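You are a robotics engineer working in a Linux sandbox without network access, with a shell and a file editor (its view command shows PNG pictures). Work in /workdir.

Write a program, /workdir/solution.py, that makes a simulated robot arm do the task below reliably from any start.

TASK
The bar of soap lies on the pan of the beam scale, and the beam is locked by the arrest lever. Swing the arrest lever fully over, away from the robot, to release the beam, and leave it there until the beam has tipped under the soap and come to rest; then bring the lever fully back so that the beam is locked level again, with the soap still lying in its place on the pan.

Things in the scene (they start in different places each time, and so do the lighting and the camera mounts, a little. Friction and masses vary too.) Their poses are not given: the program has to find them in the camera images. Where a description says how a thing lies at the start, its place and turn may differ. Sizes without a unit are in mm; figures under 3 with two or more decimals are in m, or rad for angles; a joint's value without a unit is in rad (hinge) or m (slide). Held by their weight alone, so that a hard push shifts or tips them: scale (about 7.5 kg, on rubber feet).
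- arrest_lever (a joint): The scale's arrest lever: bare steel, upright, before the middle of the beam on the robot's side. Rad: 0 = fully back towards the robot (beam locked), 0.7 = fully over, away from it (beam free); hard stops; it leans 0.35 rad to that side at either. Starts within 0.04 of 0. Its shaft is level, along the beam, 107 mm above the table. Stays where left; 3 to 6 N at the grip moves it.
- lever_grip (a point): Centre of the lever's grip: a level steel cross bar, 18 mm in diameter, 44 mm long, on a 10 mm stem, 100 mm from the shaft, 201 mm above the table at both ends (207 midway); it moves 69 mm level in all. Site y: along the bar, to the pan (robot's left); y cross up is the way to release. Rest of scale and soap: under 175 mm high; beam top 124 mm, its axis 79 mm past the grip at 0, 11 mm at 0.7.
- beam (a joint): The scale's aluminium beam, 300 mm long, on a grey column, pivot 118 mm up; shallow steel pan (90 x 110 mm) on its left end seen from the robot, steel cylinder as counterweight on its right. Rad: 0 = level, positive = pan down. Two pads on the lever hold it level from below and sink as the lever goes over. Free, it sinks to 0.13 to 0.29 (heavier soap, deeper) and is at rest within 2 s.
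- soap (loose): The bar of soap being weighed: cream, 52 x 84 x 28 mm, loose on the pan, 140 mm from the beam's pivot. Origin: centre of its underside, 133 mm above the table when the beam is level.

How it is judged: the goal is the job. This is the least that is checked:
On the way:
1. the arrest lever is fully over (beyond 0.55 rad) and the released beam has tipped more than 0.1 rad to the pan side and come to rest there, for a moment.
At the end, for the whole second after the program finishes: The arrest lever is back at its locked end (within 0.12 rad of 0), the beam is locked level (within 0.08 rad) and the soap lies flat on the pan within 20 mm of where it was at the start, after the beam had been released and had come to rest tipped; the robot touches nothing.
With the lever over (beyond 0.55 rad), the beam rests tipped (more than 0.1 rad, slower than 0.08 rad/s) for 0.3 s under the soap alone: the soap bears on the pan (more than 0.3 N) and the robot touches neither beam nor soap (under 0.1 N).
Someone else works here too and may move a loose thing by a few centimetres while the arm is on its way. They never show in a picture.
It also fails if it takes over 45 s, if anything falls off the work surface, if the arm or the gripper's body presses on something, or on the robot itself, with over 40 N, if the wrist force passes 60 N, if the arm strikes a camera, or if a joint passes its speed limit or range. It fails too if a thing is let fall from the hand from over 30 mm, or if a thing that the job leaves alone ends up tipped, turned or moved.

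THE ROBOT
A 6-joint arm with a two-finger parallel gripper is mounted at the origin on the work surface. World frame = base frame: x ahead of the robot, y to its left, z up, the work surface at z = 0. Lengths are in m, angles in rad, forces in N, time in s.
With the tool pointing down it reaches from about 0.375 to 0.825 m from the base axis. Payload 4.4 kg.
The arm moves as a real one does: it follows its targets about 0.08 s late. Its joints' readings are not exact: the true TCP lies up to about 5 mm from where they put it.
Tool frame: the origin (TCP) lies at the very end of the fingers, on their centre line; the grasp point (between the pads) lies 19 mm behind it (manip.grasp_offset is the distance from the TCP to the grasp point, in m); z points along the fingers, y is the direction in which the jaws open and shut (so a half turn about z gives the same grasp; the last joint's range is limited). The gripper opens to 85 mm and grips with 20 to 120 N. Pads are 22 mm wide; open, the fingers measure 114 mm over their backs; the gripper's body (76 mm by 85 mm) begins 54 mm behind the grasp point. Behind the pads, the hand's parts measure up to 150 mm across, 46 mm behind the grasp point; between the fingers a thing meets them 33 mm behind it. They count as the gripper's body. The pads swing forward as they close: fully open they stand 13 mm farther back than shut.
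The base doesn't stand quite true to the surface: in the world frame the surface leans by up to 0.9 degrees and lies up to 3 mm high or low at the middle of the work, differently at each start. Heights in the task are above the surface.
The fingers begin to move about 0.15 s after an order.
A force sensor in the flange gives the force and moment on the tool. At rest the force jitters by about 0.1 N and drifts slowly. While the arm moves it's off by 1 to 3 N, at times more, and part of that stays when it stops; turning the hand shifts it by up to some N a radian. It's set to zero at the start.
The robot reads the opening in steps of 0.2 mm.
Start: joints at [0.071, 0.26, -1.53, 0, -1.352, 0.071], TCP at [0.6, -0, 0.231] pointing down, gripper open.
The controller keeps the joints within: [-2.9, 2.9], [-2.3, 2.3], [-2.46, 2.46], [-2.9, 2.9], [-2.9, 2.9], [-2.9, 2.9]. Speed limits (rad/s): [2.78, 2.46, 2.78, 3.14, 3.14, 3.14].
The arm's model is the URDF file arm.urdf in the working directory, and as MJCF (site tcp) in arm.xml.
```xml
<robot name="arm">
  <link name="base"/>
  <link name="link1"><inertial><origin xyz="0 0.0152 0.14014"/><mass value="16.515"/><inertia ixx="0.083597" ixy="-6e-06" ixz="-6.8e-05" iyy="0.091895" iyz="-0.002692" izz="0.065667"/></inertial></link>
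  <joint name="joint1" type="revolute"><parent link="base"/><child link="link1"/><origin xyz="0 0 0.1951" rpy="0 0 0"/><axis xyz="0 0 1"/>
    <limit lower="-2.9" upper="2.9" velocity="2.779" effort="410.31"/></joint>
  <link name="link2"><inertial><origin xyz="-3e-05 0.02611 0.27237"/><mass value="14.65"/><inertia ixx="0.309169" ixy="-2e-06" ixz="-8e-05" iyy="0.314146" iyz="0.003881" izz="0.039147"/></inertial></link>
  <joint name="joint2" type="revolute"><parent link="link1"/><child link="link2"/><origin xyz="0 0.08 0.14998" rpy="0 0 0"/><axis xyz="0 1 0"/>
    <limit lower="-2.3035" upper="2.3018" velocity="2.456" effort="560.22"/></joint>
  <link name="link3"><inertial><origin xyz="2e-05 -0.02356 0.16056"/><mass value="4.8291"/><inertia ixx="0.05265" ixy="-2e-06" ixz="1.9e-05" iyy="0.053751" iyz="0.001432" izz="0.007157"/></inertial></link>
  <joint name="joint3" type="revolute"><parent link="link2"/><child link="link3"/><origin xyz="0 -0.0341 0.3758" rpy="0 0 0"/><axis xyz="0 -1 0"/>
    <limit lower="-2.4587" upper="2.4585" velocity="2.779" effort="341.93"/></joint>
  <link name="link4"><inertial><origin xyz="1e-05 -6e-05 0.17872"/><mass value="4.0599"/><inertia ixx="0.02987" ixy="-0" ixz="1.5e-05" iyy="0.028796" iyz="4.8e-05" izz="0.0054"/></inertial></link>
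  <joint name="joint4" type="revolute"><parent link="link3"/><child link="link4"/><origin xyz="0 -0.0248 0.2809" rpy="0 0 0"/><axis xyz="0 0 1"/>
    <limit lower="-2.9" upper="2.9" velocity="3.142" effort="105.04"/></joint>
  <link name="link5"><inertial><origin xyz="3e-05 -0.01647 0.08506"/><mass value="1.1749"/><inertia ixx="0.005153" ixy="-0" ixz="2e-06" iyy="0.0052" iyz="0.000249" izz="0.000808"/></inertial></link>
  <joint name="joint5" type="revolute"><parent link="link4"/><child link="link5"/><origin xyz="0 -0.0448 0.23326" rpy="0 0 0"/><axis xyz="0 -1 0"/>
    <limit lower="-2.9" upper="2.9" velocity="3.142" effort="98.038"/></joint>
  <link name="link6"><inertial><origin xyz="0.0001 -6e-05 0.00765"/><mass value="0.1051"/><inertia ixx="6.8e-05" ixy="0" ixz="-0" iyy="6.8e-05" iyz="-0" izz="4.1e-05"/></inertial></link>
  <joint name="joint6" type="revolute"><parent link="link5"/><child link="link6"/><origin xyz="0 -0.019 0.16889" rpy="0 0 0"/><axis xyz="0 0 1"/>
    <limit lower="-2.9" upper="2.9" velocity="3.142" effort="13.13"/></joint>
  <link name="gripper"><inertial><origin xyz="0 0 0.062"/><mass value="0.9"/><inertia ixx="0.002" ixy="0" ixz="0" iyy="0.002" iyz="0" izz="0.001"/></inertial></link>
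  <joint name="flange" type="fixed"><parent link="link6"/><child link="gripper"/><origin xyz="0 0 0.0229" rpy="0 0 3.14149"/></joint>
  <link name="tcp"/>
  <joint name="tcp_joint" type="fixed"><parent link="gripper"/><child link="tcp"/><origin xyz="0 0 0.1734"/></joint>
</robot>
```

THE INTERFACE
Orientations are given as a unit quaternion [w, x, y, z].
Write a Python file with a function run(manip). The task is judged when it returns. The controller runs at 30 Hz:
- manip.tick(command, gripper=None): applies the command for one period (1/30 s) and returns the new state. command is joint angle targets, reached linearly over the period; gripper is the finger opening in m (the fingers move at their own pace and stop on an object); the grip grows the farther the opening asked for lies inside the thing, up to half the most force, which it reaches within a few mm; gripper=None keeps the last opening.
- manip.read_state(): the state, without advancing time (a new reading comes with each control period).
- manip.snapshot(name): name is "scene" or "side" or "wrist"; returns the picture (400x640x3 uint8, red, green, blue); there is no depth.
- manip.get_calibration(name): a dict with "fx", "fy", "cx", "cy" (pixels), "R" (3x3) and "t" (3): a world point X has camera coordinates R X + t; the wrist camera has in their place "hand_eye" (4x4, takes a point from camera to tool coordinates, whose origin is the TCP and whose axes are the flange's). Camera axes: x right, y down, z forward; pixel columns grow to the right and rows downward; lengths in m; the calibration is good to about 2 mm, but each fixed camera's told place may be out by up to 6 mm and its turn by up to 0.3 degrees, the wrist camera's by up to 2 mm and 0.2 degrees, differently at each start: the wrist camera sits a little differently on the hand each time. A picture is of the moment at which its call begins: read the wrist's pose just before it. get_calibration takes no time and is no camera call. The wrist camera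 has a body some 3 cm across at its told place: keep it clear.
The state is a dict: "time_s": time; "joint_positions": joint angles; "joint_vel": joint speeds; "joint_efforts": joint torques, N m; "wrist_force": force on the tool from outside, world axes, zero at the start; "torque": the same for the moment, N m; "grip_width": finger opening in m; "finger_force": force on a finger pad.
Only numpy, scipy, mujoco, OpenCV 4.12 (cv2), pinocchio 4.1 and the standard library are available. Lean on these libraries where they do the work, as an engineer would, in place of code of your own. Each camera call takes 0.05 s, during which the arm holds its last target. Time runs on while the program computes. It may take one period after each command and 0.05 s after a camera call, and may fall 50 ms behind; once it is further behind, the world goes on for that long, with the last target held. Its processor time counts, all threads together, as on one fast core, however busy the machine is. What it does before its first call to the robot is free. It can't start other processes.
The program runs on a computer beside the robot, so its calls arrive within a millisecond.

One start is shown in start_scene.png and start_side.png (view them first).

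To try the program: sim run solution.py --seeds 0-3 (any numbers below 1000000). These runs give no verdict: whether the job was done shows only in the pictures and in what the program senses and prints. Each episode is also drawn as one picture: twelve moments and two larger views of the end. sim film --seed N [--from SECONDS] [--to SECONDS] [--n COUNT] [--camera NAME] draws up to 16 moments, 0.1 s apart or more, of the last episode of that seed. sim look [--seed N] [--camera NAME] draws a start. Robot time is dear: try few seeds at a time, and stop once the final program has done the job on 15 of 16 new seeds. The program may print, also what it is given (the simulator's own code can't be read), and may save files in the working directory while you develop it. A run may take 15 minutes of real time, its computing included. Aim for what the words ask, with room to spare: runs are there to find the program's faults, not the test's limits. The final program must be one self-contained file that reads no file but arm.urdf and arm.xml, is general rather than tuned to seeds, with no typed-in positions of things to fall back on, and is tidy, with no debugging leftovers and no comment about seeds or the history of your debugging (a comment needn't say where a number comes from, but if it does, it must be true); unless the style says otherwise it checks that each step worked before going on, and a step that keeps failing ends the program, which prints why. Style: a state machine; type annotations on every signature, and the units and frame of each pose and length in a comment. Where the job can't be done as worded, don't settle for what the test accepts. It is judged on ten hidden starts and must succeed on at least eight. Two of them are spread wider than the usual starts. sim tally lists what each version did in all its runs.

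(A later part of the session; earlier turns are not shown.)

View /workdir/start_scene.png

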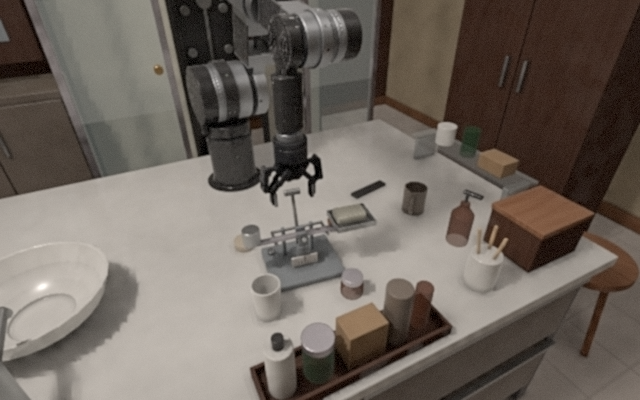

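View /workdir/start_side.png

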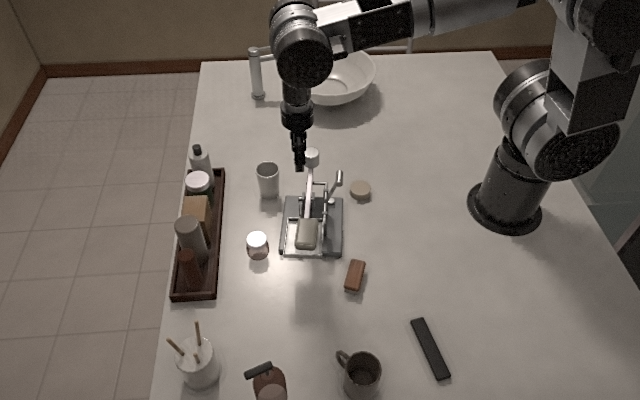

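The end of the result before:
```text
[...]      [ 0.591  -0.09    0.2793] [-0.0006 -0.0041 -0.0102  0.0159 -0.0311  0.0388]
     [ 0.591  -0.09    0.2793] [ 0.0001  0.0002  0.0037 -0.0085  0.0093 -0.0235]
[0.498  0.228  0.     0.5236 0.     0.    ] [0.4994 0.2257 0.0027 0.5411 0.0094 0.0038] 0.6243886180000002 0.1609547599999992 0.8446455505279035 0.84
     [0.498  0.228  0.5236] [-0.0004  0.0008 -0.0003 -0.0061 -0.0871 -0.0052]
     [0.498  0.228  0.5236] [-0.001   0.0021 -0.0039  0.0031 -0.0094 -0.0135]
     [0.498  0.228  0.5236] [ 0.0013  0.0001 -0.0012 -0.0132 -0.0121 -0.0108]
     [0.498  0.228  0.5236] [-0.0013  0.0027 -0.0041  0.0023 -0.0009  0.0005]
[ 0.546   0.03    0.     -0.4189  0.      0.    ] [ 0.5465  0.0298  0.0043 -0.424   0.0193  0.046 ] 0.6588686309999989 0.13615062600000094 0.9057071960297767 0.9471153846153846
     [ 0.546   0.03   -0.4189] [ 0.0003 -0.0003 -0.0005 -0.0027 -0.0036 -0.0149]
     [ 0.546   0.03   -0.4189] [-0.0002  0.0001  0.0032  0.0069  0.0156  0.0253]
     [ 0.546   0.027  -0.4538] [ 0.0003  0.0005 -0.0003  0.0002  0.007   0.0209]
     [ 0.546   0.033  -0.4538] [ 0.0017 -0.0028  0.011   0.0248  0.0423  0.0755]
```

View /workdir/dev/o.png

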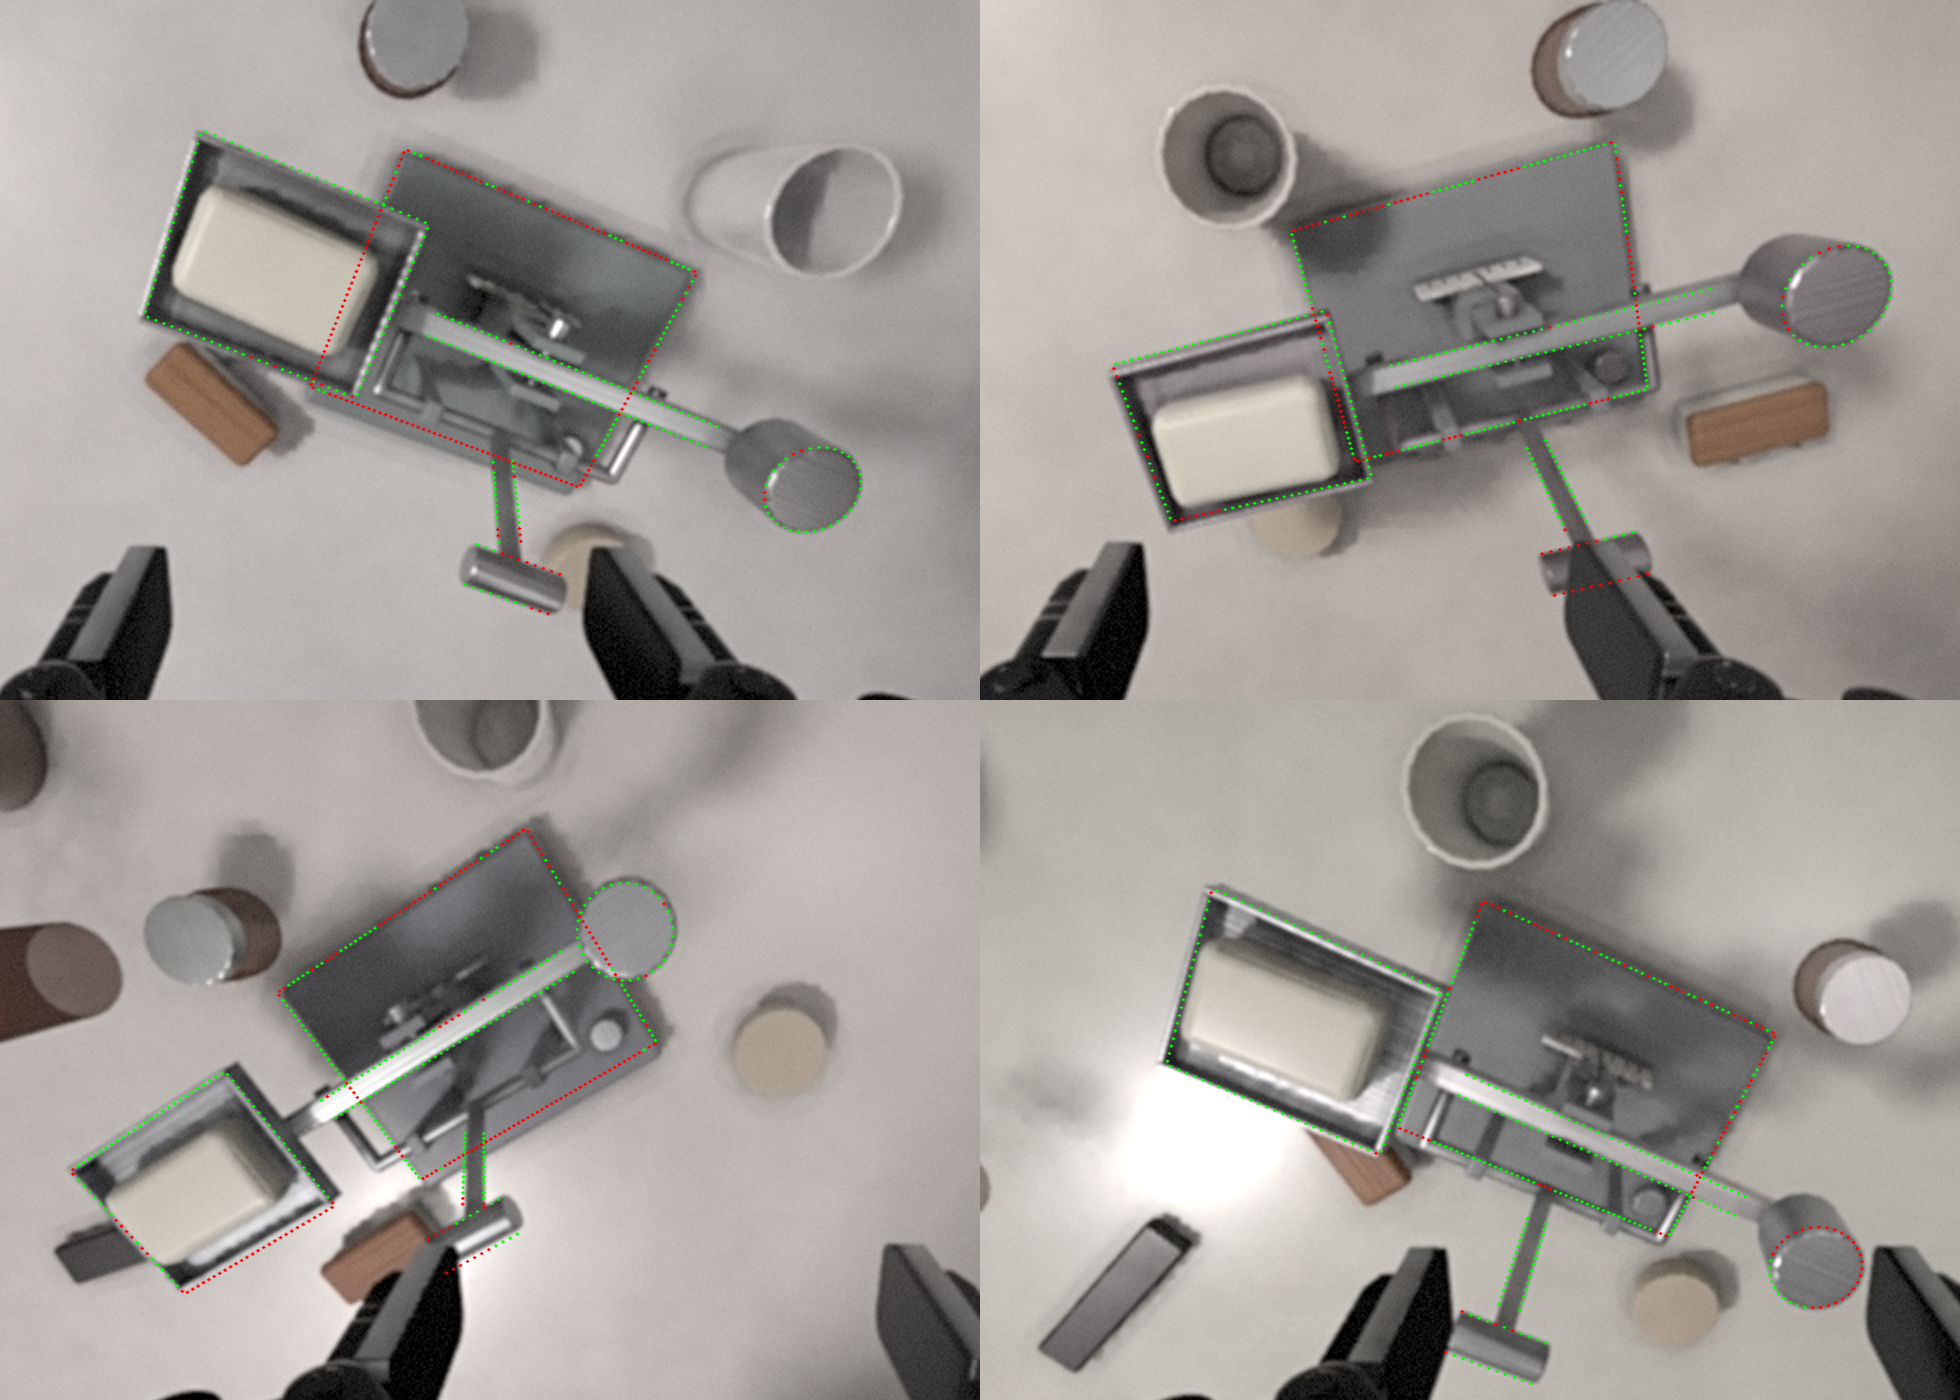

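```bash
cd /workdir; cat > dev/robot.py <<'E'


PERIOD = 1 / 30  # s
OPEN = 0.085  # finger opening, m


def tool_pose(position: Array, heading: float) -> Array:
    """Pose (4x4, m, world) of the tool pointing down, its camera side towards `heading` (rad about z)."""
    pose = np.eye(4)
    pose[:3, :3] = Rotation.from_euler("xz", [np.pi, heading]).as_matrix()
    pose[:3, 3] = position
    return pose


class StepFailed(Exception):
    """A step did not have the effect it should."""


class Robot:
    """Straight-line motion of the tool, which always points down, and the sensors."""

    def __init__(self, manip: Any) -> None:
        self.model = mujoco.MjModel.from_xml_path("arm.xml")
        self.data = mujoco.MjData(self.model)
        self.manip = manip
        self.calibration = manip.get_calibration("wrist")
        self.joints = np.array(manip.read_state()["joint_positions"])  # last target, rad
        pose = self.forward(self.joints)
        self.position = pose[:3, 3]  # last target of the TCP, m, world
        self.heading = float(np.arctan2(pose[1, 0], pose[0, 0]))  # rad about world z

    def forward(self, joints: Array) -> Array:
        """Pose of the TCP (4x4, m, world) at joint angles (rad)."""
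        self.data.qpos[:] = joints
        mujoco.mj_kinematics(self.model, self.data)
        site = self.data.site("tcp")
        pose = np.eye(4)
        pose[:3, :3], pose[:3, 3] = site.xmat.reshape(3, 3), site.xpos
        return pose

    def inverse(self, pose: Array) -> Array:
        """Joint angles (rad) near the last target that give a TCP pose (4x4, m, world)."""
        joints, jacobian = self.joints.copy(), np.zeros((6, 6))
        for _ in range(30):
            now = self.forward(joints)
            error = np.r_[pose[:3, 3] - now[:3, 3], Rotation.from_matrix(pose[:3, :3] @ now[:3, :3].T).as_rotvec()]
            if np.linalg.norm(error) < 1e-5:
                if np.all(np.abs(joints) < np.abs(self.model.jnt_range).min(axis=1) - 0.01):
                    return joints
                break
            mujoco.mj_comPos(self.model, self.data)
            mujoco.mj_jacSite(self.model, self.data, jacobian[:3], jacobian[3:], self.model.site("tcp").id)
            joints += np.clip(np.linalg.lstsq(jacobian, error, rcond=1e-4)[0], -0.2, 0.2)
        raise StepFailed(f"the arm cannot reach {pose[:3, 3].round(3)}")

    def step(self, position: Array, heading: float) -> None:
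        """Command a TCP position (m, world) and heading (rad) for one period."""
        self.joints = self.inverse(tool_pose(position, heading))
        self.position, self.heading = position, heading
        self.manip.tick(self.joints)

    def hold(self, seconds: float, opening: float | None = None) -> Array:
        """Keep the target, with a new finger opening (m) if given; return the late force (N, world)."""
        forces = [self.manip.tick(self.joints, opening)["wrist_force"] for _ in range(max(1, round(seconds / PERIOD)))]
        return np.mean(forces[-3:], axis=0)

    def move(self, position: Array, heading: float, speed: float = 0.25, guard: float = np.inf) -> None:
        """Move the TCP smoothly to a position (m, world) and heading (rad) at a mean speed (m/s).

        Fails if the wrist force changes by more than `guard` (N) on the way.
        """
        origin, turn, start_heading = self.position, heading - self.heading, self.heading
        distance = float(np.linalg.norm(position - origin))
        count = int(max(distance / speed, abs(turn) / 1.2, 2.0 * np.sqrt(distance), 0.2) / PERIOD) + 1
        before = self.force()
        for phase in np.arange(1, count + 1) / count:
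            share = (1 - np.cos(np.pi * phase)) / 2
            self.step(origin + share * (position - origin), start_heading + share * turn)
            if np.linalg.norm(self.force() - before) > guard:
                raise StepFailed("the hand met something on its way")

    def force(self) -> Array:
        """Force on the tool, N, world."""
        return np.array(self.manip.read_state()["wrist_force"])

    def time(self) -> float:
        """Time since the start, s."""
        return float(self.manip.read_state()["time_s"])

    def tcp(self) -> Array:
        """Measured pose of the TCP (4x4, m, world)."""
        return self.forward(np.array(self.manip.read_state()["joint_positions"]))

    def look(self) -> View:
        """Let the arm settle and take a wrist picture."""
        self.hold(0.25)
        tcp = self.tcp()
        return View(self.manip.snapshot("wrist"), self.calibration, tcp)
E
cat > dev/trial.py <<'E'

import pickle,os
def run(manip):
    np.set_printoptions(precision=4,suppress=True,linewidth=200)
    r=Robot(manip); shots=[]; log=[]
    def look(tag):
        r.hold(.25); T=r.tcp(); im=manip.snapshot('wrist'); shots.append((tag,T,im)); return View(im,r.calibration,T)
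    r.move(np.array([.58,0,.45]),0); v=look('survey'); s=refine_scale(search_scale([v]),[v]); print(s)
    h=s.yaw+np.pi/2; V=[]
    for p in [(-.10,.065,.37),(.03,.065,.37),(-.04,.065,.37),(-.079,0,.25)]:
        r.move(s.to_world(np.array(p)),h); V.append(look('locked'))
    s=refine_scale(s,V); print(s,r.time())
    for a,b,tag in((0,.7,'over'),(.7,0,'locked')):
        d=np.sign(b-a); g=grip_centre(a)
        r.move(s.to_world(np.array([g[0],0,.25])),h)
        r.move(s.to_world(g-[0,0,.013]),h,.06,8); f0=r.hold(.7,.030); x=g[0]; end=grip_centre(b)[0]+d*.006
        while d*(x-end)<.01:
            x+=d*PERIOD*(.025 if d*(end-x)>.008 else .005)
            gx=np.clip(x-d*.006-SHAFT[0],-.0343,.0343)
            r.step(s.to_world(np.array([x,0,SHAFT[2]+np.sqrt(.01-gx**2)-.013])),h)
            f=(r.force()-f0)@s.rotation(); log.append((r.time(),x-end,s.from_world(r.tcp()[:3,3])[0]-end,*f,manip.read_state()['grip_width']))
            if -d*f[0]>10: break
        for i in range(6):
            r.hold(PERIOD); f=(r.force()-f0)@s.rotation(); log.append((r.time(),x-end,s.from_world(r.tcp()[:3,3])[0]-end,*f,manip.read_state()['grip_width']))
        r.move(s.to_world(np.array([x-d*.005,0,.188])),h); r.hold(.5,OPEN)
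        r.move(s.to_world(np.array([x-d*.005,0,.25])),h); look(tag)
        r.move(s.to_world(np.array((-.04,.065,.37))),h); look(tag)
    pickle.dump(dict(cal=r.calibration,shots=shots,log=np.array(log),s=astuple(s)),open('dev/data/t%d.pkl'%os.getpid(),'wb'))
E
cat dev/vision.py dev/robot.py dev/trial.py > dev/trial_full.py; sim run dev/trial_full.py --seeds 4-6; ls dev/data; python3 -c "import matplotlib"
```

```text
seed 4: ran (26.48 s, 0.7 s of it while the program computed)
  peaks (forces smoothed over 0.04 s; joint_speed as a share of its limit): {'wrist_N': 16.36, 'joint_speed': 0.5}
  printed:
    Scale(x=np.float64(0.5590962116546246), y=np.float64(-0.06661061841354649), z=np.float64(0.0018455144910225045), yaw=np.float64(-0.6841046151931109), lever=np.float64(0.00935837619926898), beam=np.float64(0.13485824539269634))
    Scale(x=np.float64(0.5596727069345543), y=np.float64(-0.06801044393051721), z=np.float64(0.0007172972319270053), yaw=np.float64(-0.6948071201885296), lever=np.float64(0.012479834579227788), beam=np.float64(0.09092921981709749)) 6.05
seed 5: ran (27.07 s, 0.53 s of it while the program computed)
  peaks (forces smoothed over 0.04 s; joint_speed as a share of its limit): {'wrist_N': 15.19, 'joint_speed': 0.4}
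  printed:
    Scale(x=np.float64(0.5542617248750367), y=np.float64(0.16974109772265308), z=np.float64(0.004250484968441878), yaw=np.float64(-0.025602682004769384), lever=np.float64(0.02984751097439889), beam=np.float64(0.026854623996167126))
    Scale(x=np.float64(0.5549432091690499), y=np.float64(0.17156059333008872), z=np.float64(-0.0008360126492373689), yaw=np.float64(-0.03466922319101691), lever=np.float64(0.02664070297036157), beam=np.float64(0.044496630350399684)) 6.4083
seed 6: ran (27.05 s, 0.6 s of it while the program computed)
  peaks (forces smoothed over 0.04 s; joint_speed as a share of its limit): {'wrist_N': 15.12, 'joint_speed': 0.66}
  printed:
    Scale(x=np.float64(0.5470989767297119), y=np.float64(-0.1633630191133169), z=np.float64(-0.0031043100505371993), yaw=np.float64(-0.1413003983545446), lever=np.float64(-0.002979776390841011), beam=np.float64(0.10781305758182945))
    Scale(x=np.float64(0.5508701174507463), y=np.float64(-0.16223991363158366), z=np.float64(0.0003205804841905808), yaw=np.float64(-0.1579864133179619), lever=np.float64(-0.024350435252739663), beam=np.float64(0.09555870784548805)) 6.3833
seed 4 drawn, picture: /workdir/pics/film_7_4.png
seed 5 drawn, picture: /workdir/pics/film_7_5.png
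seed 6 drawn, picture: /workdir/pics/film_7_6.png
3 run
p0_1114.pkl
p1_1115.pkl
p2_1113.pkl
p3_1112.pkl
t5022.pkl
t5023.pkl
t5024.pkl
Traceback (most recent call last):
  File "<string>", line 1, in <module>
    import matplotlib
ModuleNotFoundError: No module named 'matplotlib'
```

```bash
cd /workdir; cat > dev/l.py <<'E'
import pickle,glob,numpy as np,cv2
np.set_printoptions(precision=2,suppress=True,linewidth=200)
rows=[]
for k,f in enumerate(sorted(glob.glob('dev/data/t*.pkl'))):
    o=pickle.load(open(f,'rb')); L=o['log']*[1,1e3,1e3,1,1,1,1e3]; print(f,o['s'][:2])
    i=np.argmax(np.diff(L[:,0]))+1
    for P in (L[:i],L[i:]): print(np.vstack([P[:-20:(8 if k==0 else 16)],P[-20:-5:(1 if k==0 else 2)],P[-1:]]))
    rows.append(np.hstack([o['shots'][j][2] for j in (3,4,6)]))
cv2.imwrite('dev/o.png',np.vstack(rows)[...,::-1])
E
python3 dev/l.py
```

View /workdir/dev/o.png

View /workdir/pics/film_7_4.png

```text
dev/data/t5022.pkl (np.float64(0.5549432091690499), np.float64(0.17156059333008872))
[[  8.44 -73.75 -74.97   0.05   0.08   0.1   30.05]
 [  8.71 -67.08 -72.17   0.68  -0.18   0.    30.05]
 [  8.97 -60.41 -60.98  -6.09  -0.12   6.35  30.05]
 [  9.24 -53.75 -54.25  -5.58   0.24   5.74  30.05]
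 [  9.51 -47.08 -47.48  -5.16  -0.25   5.68  30.05]
 [  9.78 -40.41 -40.79  -4.84  -0.27   5.44  30.05]
 [ 10.04 -33.75 -34.3   -4.6    2.09   4.94  30.05]
 [ 10.31 -27.08 -27.8   -4.15   3.02   3.77  30.05]
 [ 10.57 -20.41 -21.38  -3.93   2.69   2.95  30.05]
 [ 10.84 -13.75 -14.93  -3.91   2.91   3.26  30.05]
 [ 11.11  -7.75  -8.75  -3.34   2.96   3.07  30.05]
 [ 11.38  -6.41  -7.03  -3.17   1.76   3.5   30.05]
 [ 11.64  -5.08  -5.9   -5.24   0.94  -4.31  30.05]
 [ 11.91  -3.75  -4.36  -4.88  -0.03  -1.45  30.05]
 [ 12.14  -2.58  -3.14  -4.62   0.4    0.53  30.05]
 [ 12.18  -2.41  -2.98  -4.22   0.21   0.54  30.05]
 [ 12.21  -2.25  -2.83  -4.19   0.35   0.44  30.05]
 [ 12.24  -2.08  -2.68  -4.44   0.46   0.59  30.05]
 [ 12.28  -1.91  -2.53  -4.39   0.45   0.52  30.05]
 [ 12.31  -1.75  -2.39  -4.42   0.6    0.38  30.05]
 [ 12.34  -1.58  -2.25  -4.64   0.55   0.57  30.05]
 [ 12.38  -1.41  -2.1   -4.57   0.58   0.75  30.05]
 [ 12.41  -1.25  -1.96  -5.33   0.55   1.54  30.05]
 [ 12.44  -1.08  -1.83  -6.19   0.76   2.27  30.05]
 [ 12.47  -0.91  -1.68  -7.14   0.84   3.25  30.05]
 [ 12.51  -0.75  -1.55  -8.44   0.6    4.07  30.05]
 [ 12.54  -0.58  -1.4   -9.01   0.36   4.81  30.05]
 [ 12.57  -0.41  -1.26 -10.56   0.32   5.91  30.05]
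 [ 12.61  -0.41  -1.12 -11.18   0.38   6.68  30.05]
 [ 12.78  -0.41  -0.88 -12.53  -0.38   9.06  30.05]]
[[17.98 73.75 74.21  0.17 -0.07  0.15 30.05]
 [18.24 67.08 68.37 -0.19  0.12 -0.12 30.05]
 [18.51 60.41 62.98  2.21 -1.25 -1.88 30.05]
 [18.77 53.75 56.7   4.4  -0.29  4.02 30.05]
 [19.04 47.08 49.74  3.28 -0.12  3.15 30.05]
 [19.31 40.41 42.36  3.39  0.2   2.9  30.05]
 [19.57 33.75 35.29  3.08  0.49  2.59 30.05]
 [19.84 27.08 28.12  2.36  0.49  2.31 30.05]
 [20.11 20.41 20.69  2.27  0.53  2.54 30.05]
 [20.38 13.75 14.75  2.65 -0.77  2.35 30.05]
 [20.64  7.75  8.55  2.43 -1.03  2.08 30.05]
 [20.91  6.41  6.75  2.22 -1.73 -1.63 30.05]
 [21.18  5.08  5.26  2.8   0.09  3.31 30.05]
 [21.44  3.75  3.97  4.03  0.03 -3.01 30.05]
 [21.71  2.41  2.76  3.42 -0.4  -0.89 30.05]
 [21.98  1.08  1.46  3.46 -0.22 -0.22 30.05]
 [22.24 -0.25  0.1   3.58 -0.01  0.42 30.05]
 [22.51 -1.59 -1.26  3.78 -0.48 -0.98 30.05]
 [22.54 -1.75 -1.43  3.99 -0.18 -1.17 30.05]
 [22.57 -1.92 -1.59  4.15 -0.22 -1.53 30.05]
 [22.61 -2.09 -1.77  4.11  0.19 -1.83 30.05]
 [22.64 -2.25 -1.93  4.27 -0.05 -1.96 30.05]
 [22.68 -2.42 -2.07  5.24  0.49 -2.26 30.05]
 [22.71 -2.59 -2.08  5.29  1.12 -2.76 30.05]
 [22.74 -2.75 -2.15  5.49  1.14 -2.33 30.05]
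 [22.77 -2.92 -2.26  6.36  1.04 -2.78 30.05]
 [22.81 -3.09 -2.36  7.31  1.03 -3.15 30.05]
 [22.84 -3.25 -2.45  7.78  0.73 -3.68 30.05]
 [22.88 -3.42 -2.55  8.44  0.51 -4.28 30.05]
 [22.91 -3.59 -2.64  9.34  0.44 -4.84 30.05]
 [22.94 -3.75 -2.74 10.02  0.15 -5.73 30.05]
 [22.98 -3.75 -2.83 11.12  0.04 -5.98 30.05]
 [23.14 -3.75 -2.94 12.75  0.02 -8.37 30.05]]
dev/data/t5023.pkl (np.float64(0.5508701174507463), np.float64(-0.16223991363158366))
[[  8.42 -73.75 -75.08   0.03  -0.13  -0.17  30.05]
 [  8.95 -60.41 -60.72  -6.39   0.56   4.81  30.05]
 [  9.48 -47.08 -48.29  -3.51  -0.72  -3.67  30.05]
 [ 10.02 -33.75 -35.24  -4.27  -1.48  -0.22  30.05]
 [ 10.55 -20.41 -21.98  -4.04  -0.31   3.54  30.05]
 [ 11.08  -7.75  -8.94  -3.64  -0.47   3.44  30.05]
 [ 11.62  -5.08  -6.1   -5.31  -0.51  -4.74  30.05]
 [ 12.15  -2.41  -3.32  -4.46  -0.73   0.65  30.05]
 [ 12.28  -1.75  -2.74  -4.63  -0.96   0.9   30.05]
 [ 12.35  -1.41  -2.44  -4.41  -1.18   1.64  30.05]
 [ 12.42  -1.08  -2.13  -4.61  -0.83   1.84  30.05]
 [ 12.48  -0.75  -1.83  -4.33  -0.69   2.02  30.05]
 [ 12.55  -0.41  -1.53  -4.35  -0.86   2.52  30.05]
 [ 12.62  -0.08  -0.97  -7.18  -1.39   3.85  30.05]
 [ 12.68   0.25  -0.72  -9.15  -0.79   5.26  30.05]
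 [ 12.75   0.42  -0.45 -11.09  -0.65   6.54  30.05]
 [ 12.92   0.42  -0.18 -12.55  -0.5    8.11  30.05]]
[[18.12 73.75 74.12 -0.06 -0.31 -0.12 30.05]
 [18.65 60.41 63.28  2.05 -0.57 -1.92 30.05]
 [19.18 47.08 50.22  3.38  2.28  2.43 30.05]
 [19.72 33.75 35.35  2.75  0.11  3.2  30.05]
 [20.25 20.41 20.75  2.47 -0.07  2.5  30.05]
 [20.78  7.75  8.48  2.12 -0.03  2.72 30.05]
 [21.32  5.08  5.21  2.54 -0.08  3.2  30.05]
 [21.85  2.41  2.79  3.32  0.17  0.44 30.05]
 [22.38 -0.25  0.1   3.13  0.09  1.52 30.05]
 [22.48 -0.75 -0.44  2.84  0.22  0.96 30.05]
 [22.55 -1.09 -0.75  3.41  0.42  0.43 30.05]
 [22.62 -1.42 -0.96  4.77  0.24 -0.04 30.05]
 [22.68 -1.75 -1.16  5.86  0.47 -1.12 30.05]
 [22.75 -2.09 -1.33  7.42  0.34 -1.65 30.05]
 [22.82 -2.42 -1.5   8.66  0.41 -2.52 30.05]
 [22.88 -2.75 -1.66  9.97  0.54 -2.93 30.05]
 [22.95 -2.92 -1.82 11.52  0.48 -3.91 30.05]
 [23.12 -2.92 -1.92 12.74  0.58 -5.8  30.05]]
dev/data/t5024.pkl (np.float64(0.5596727069345543), np.float64(-0.06801044393051721))
[[  8.08 -73.75 -74.82  -0.03  -0.08   0.09  30.05]
 [  8.62 -60.41 -61.2   -4.92  -2.86   3.92  30.05]
 [  9.15 -47.08 -48.34  -3.74   3.49  -1.12  30.05]
 [  9.68 -33.75 -35.04  -4.37   1.84   3.99  30.05]
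 [ 10.22 -20.41 -22.05  -4.31   0.29   3.99  30.05]
 [ 10.75  -7.75  -9.24  -3.62   0.59   2.77  30.05]
 [ 11.28  -5.08  -6.37  -5.43   0.7   -2.65  30.05]
 [ 11.82  -2.41  -2.93  -4.28  -1.66   0.94  30.05]
 [ 11.92  -1.91  -2.38  -4.52  -2.13   1.39  30.05]
 [ 11.98  -1.58  -2.03  -4.43  -2.16   1.45  30.05]
 [ 12.05  -1.25  -1.67  -4.3   -2.54   1.59  30.05]
 [ 12.12  -0.91  -1.33  -5.02  -2.48   1.8   30.05]
 [ 12.18  -0.58  -1.06  -6.47  -2.63   3.08  30.05]
 [ 12.25  -0.25  -0.81  -8.17  -2.34   3.78  30.05]
 [ 12.32   0.09  -0.56  -9.91  -3.     5.45  30.05]
 [ 12.38   0.25  -0.29 -11.04  -3.32   6.87  30.05]
 [ 12.55   0.25  -0.07 -12.41  -3.63   7.7   30.05]]
[[17.75 73.75 74.13  0.1  -0.3   0.04 30.05]
 [18.28 60.41 63.08  2.1  -0.59 -2.56 30.05]
 [18.82 47.08 49.35  2.79  1.43  1.76 30.05]
 [19.35 33.75 35.58  2.79  0.58  2.49 30.05]
 [19.88 20.41 21.43  3.19  1.18  2.06 30.05]
 [20.42  7.75  8.75  2.87 -0.84  1.71 30.05]
 [20.95  5.08  5.35  2.13 -1.25  4.   30.05]
 [21.48  2.41  2.66  2.67 -1.    2.52 30.05]
 [21.92  0.25  0.5   2.85 -1.28  3.32 30.05]
 [21.98 -0.09  0.16  2.78 -1.25  3.78 30.05]
 [22.05 -0.42 -0.17  3.35 -0.87  3.97 30.05]
 [22.12 -0.75 -0.43  4.72 -1.44  3.9  30.05]
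 [22.18 -1.09 -0.66  6.15 -1.69  3.42 30.05]
 [22.25 -1.42 -0.86  7.69 -2.02  2.72 30.05]
 [22.32 -1.75 -1.07  9.4  -2.81  2.23 30.05]
 [22.38 -1.92 -1.27 11.65 -2.78  1.63 30.05]
 [22.55 -1.92 -1.41 12.29 -3.29  0.37 30.05]]
```

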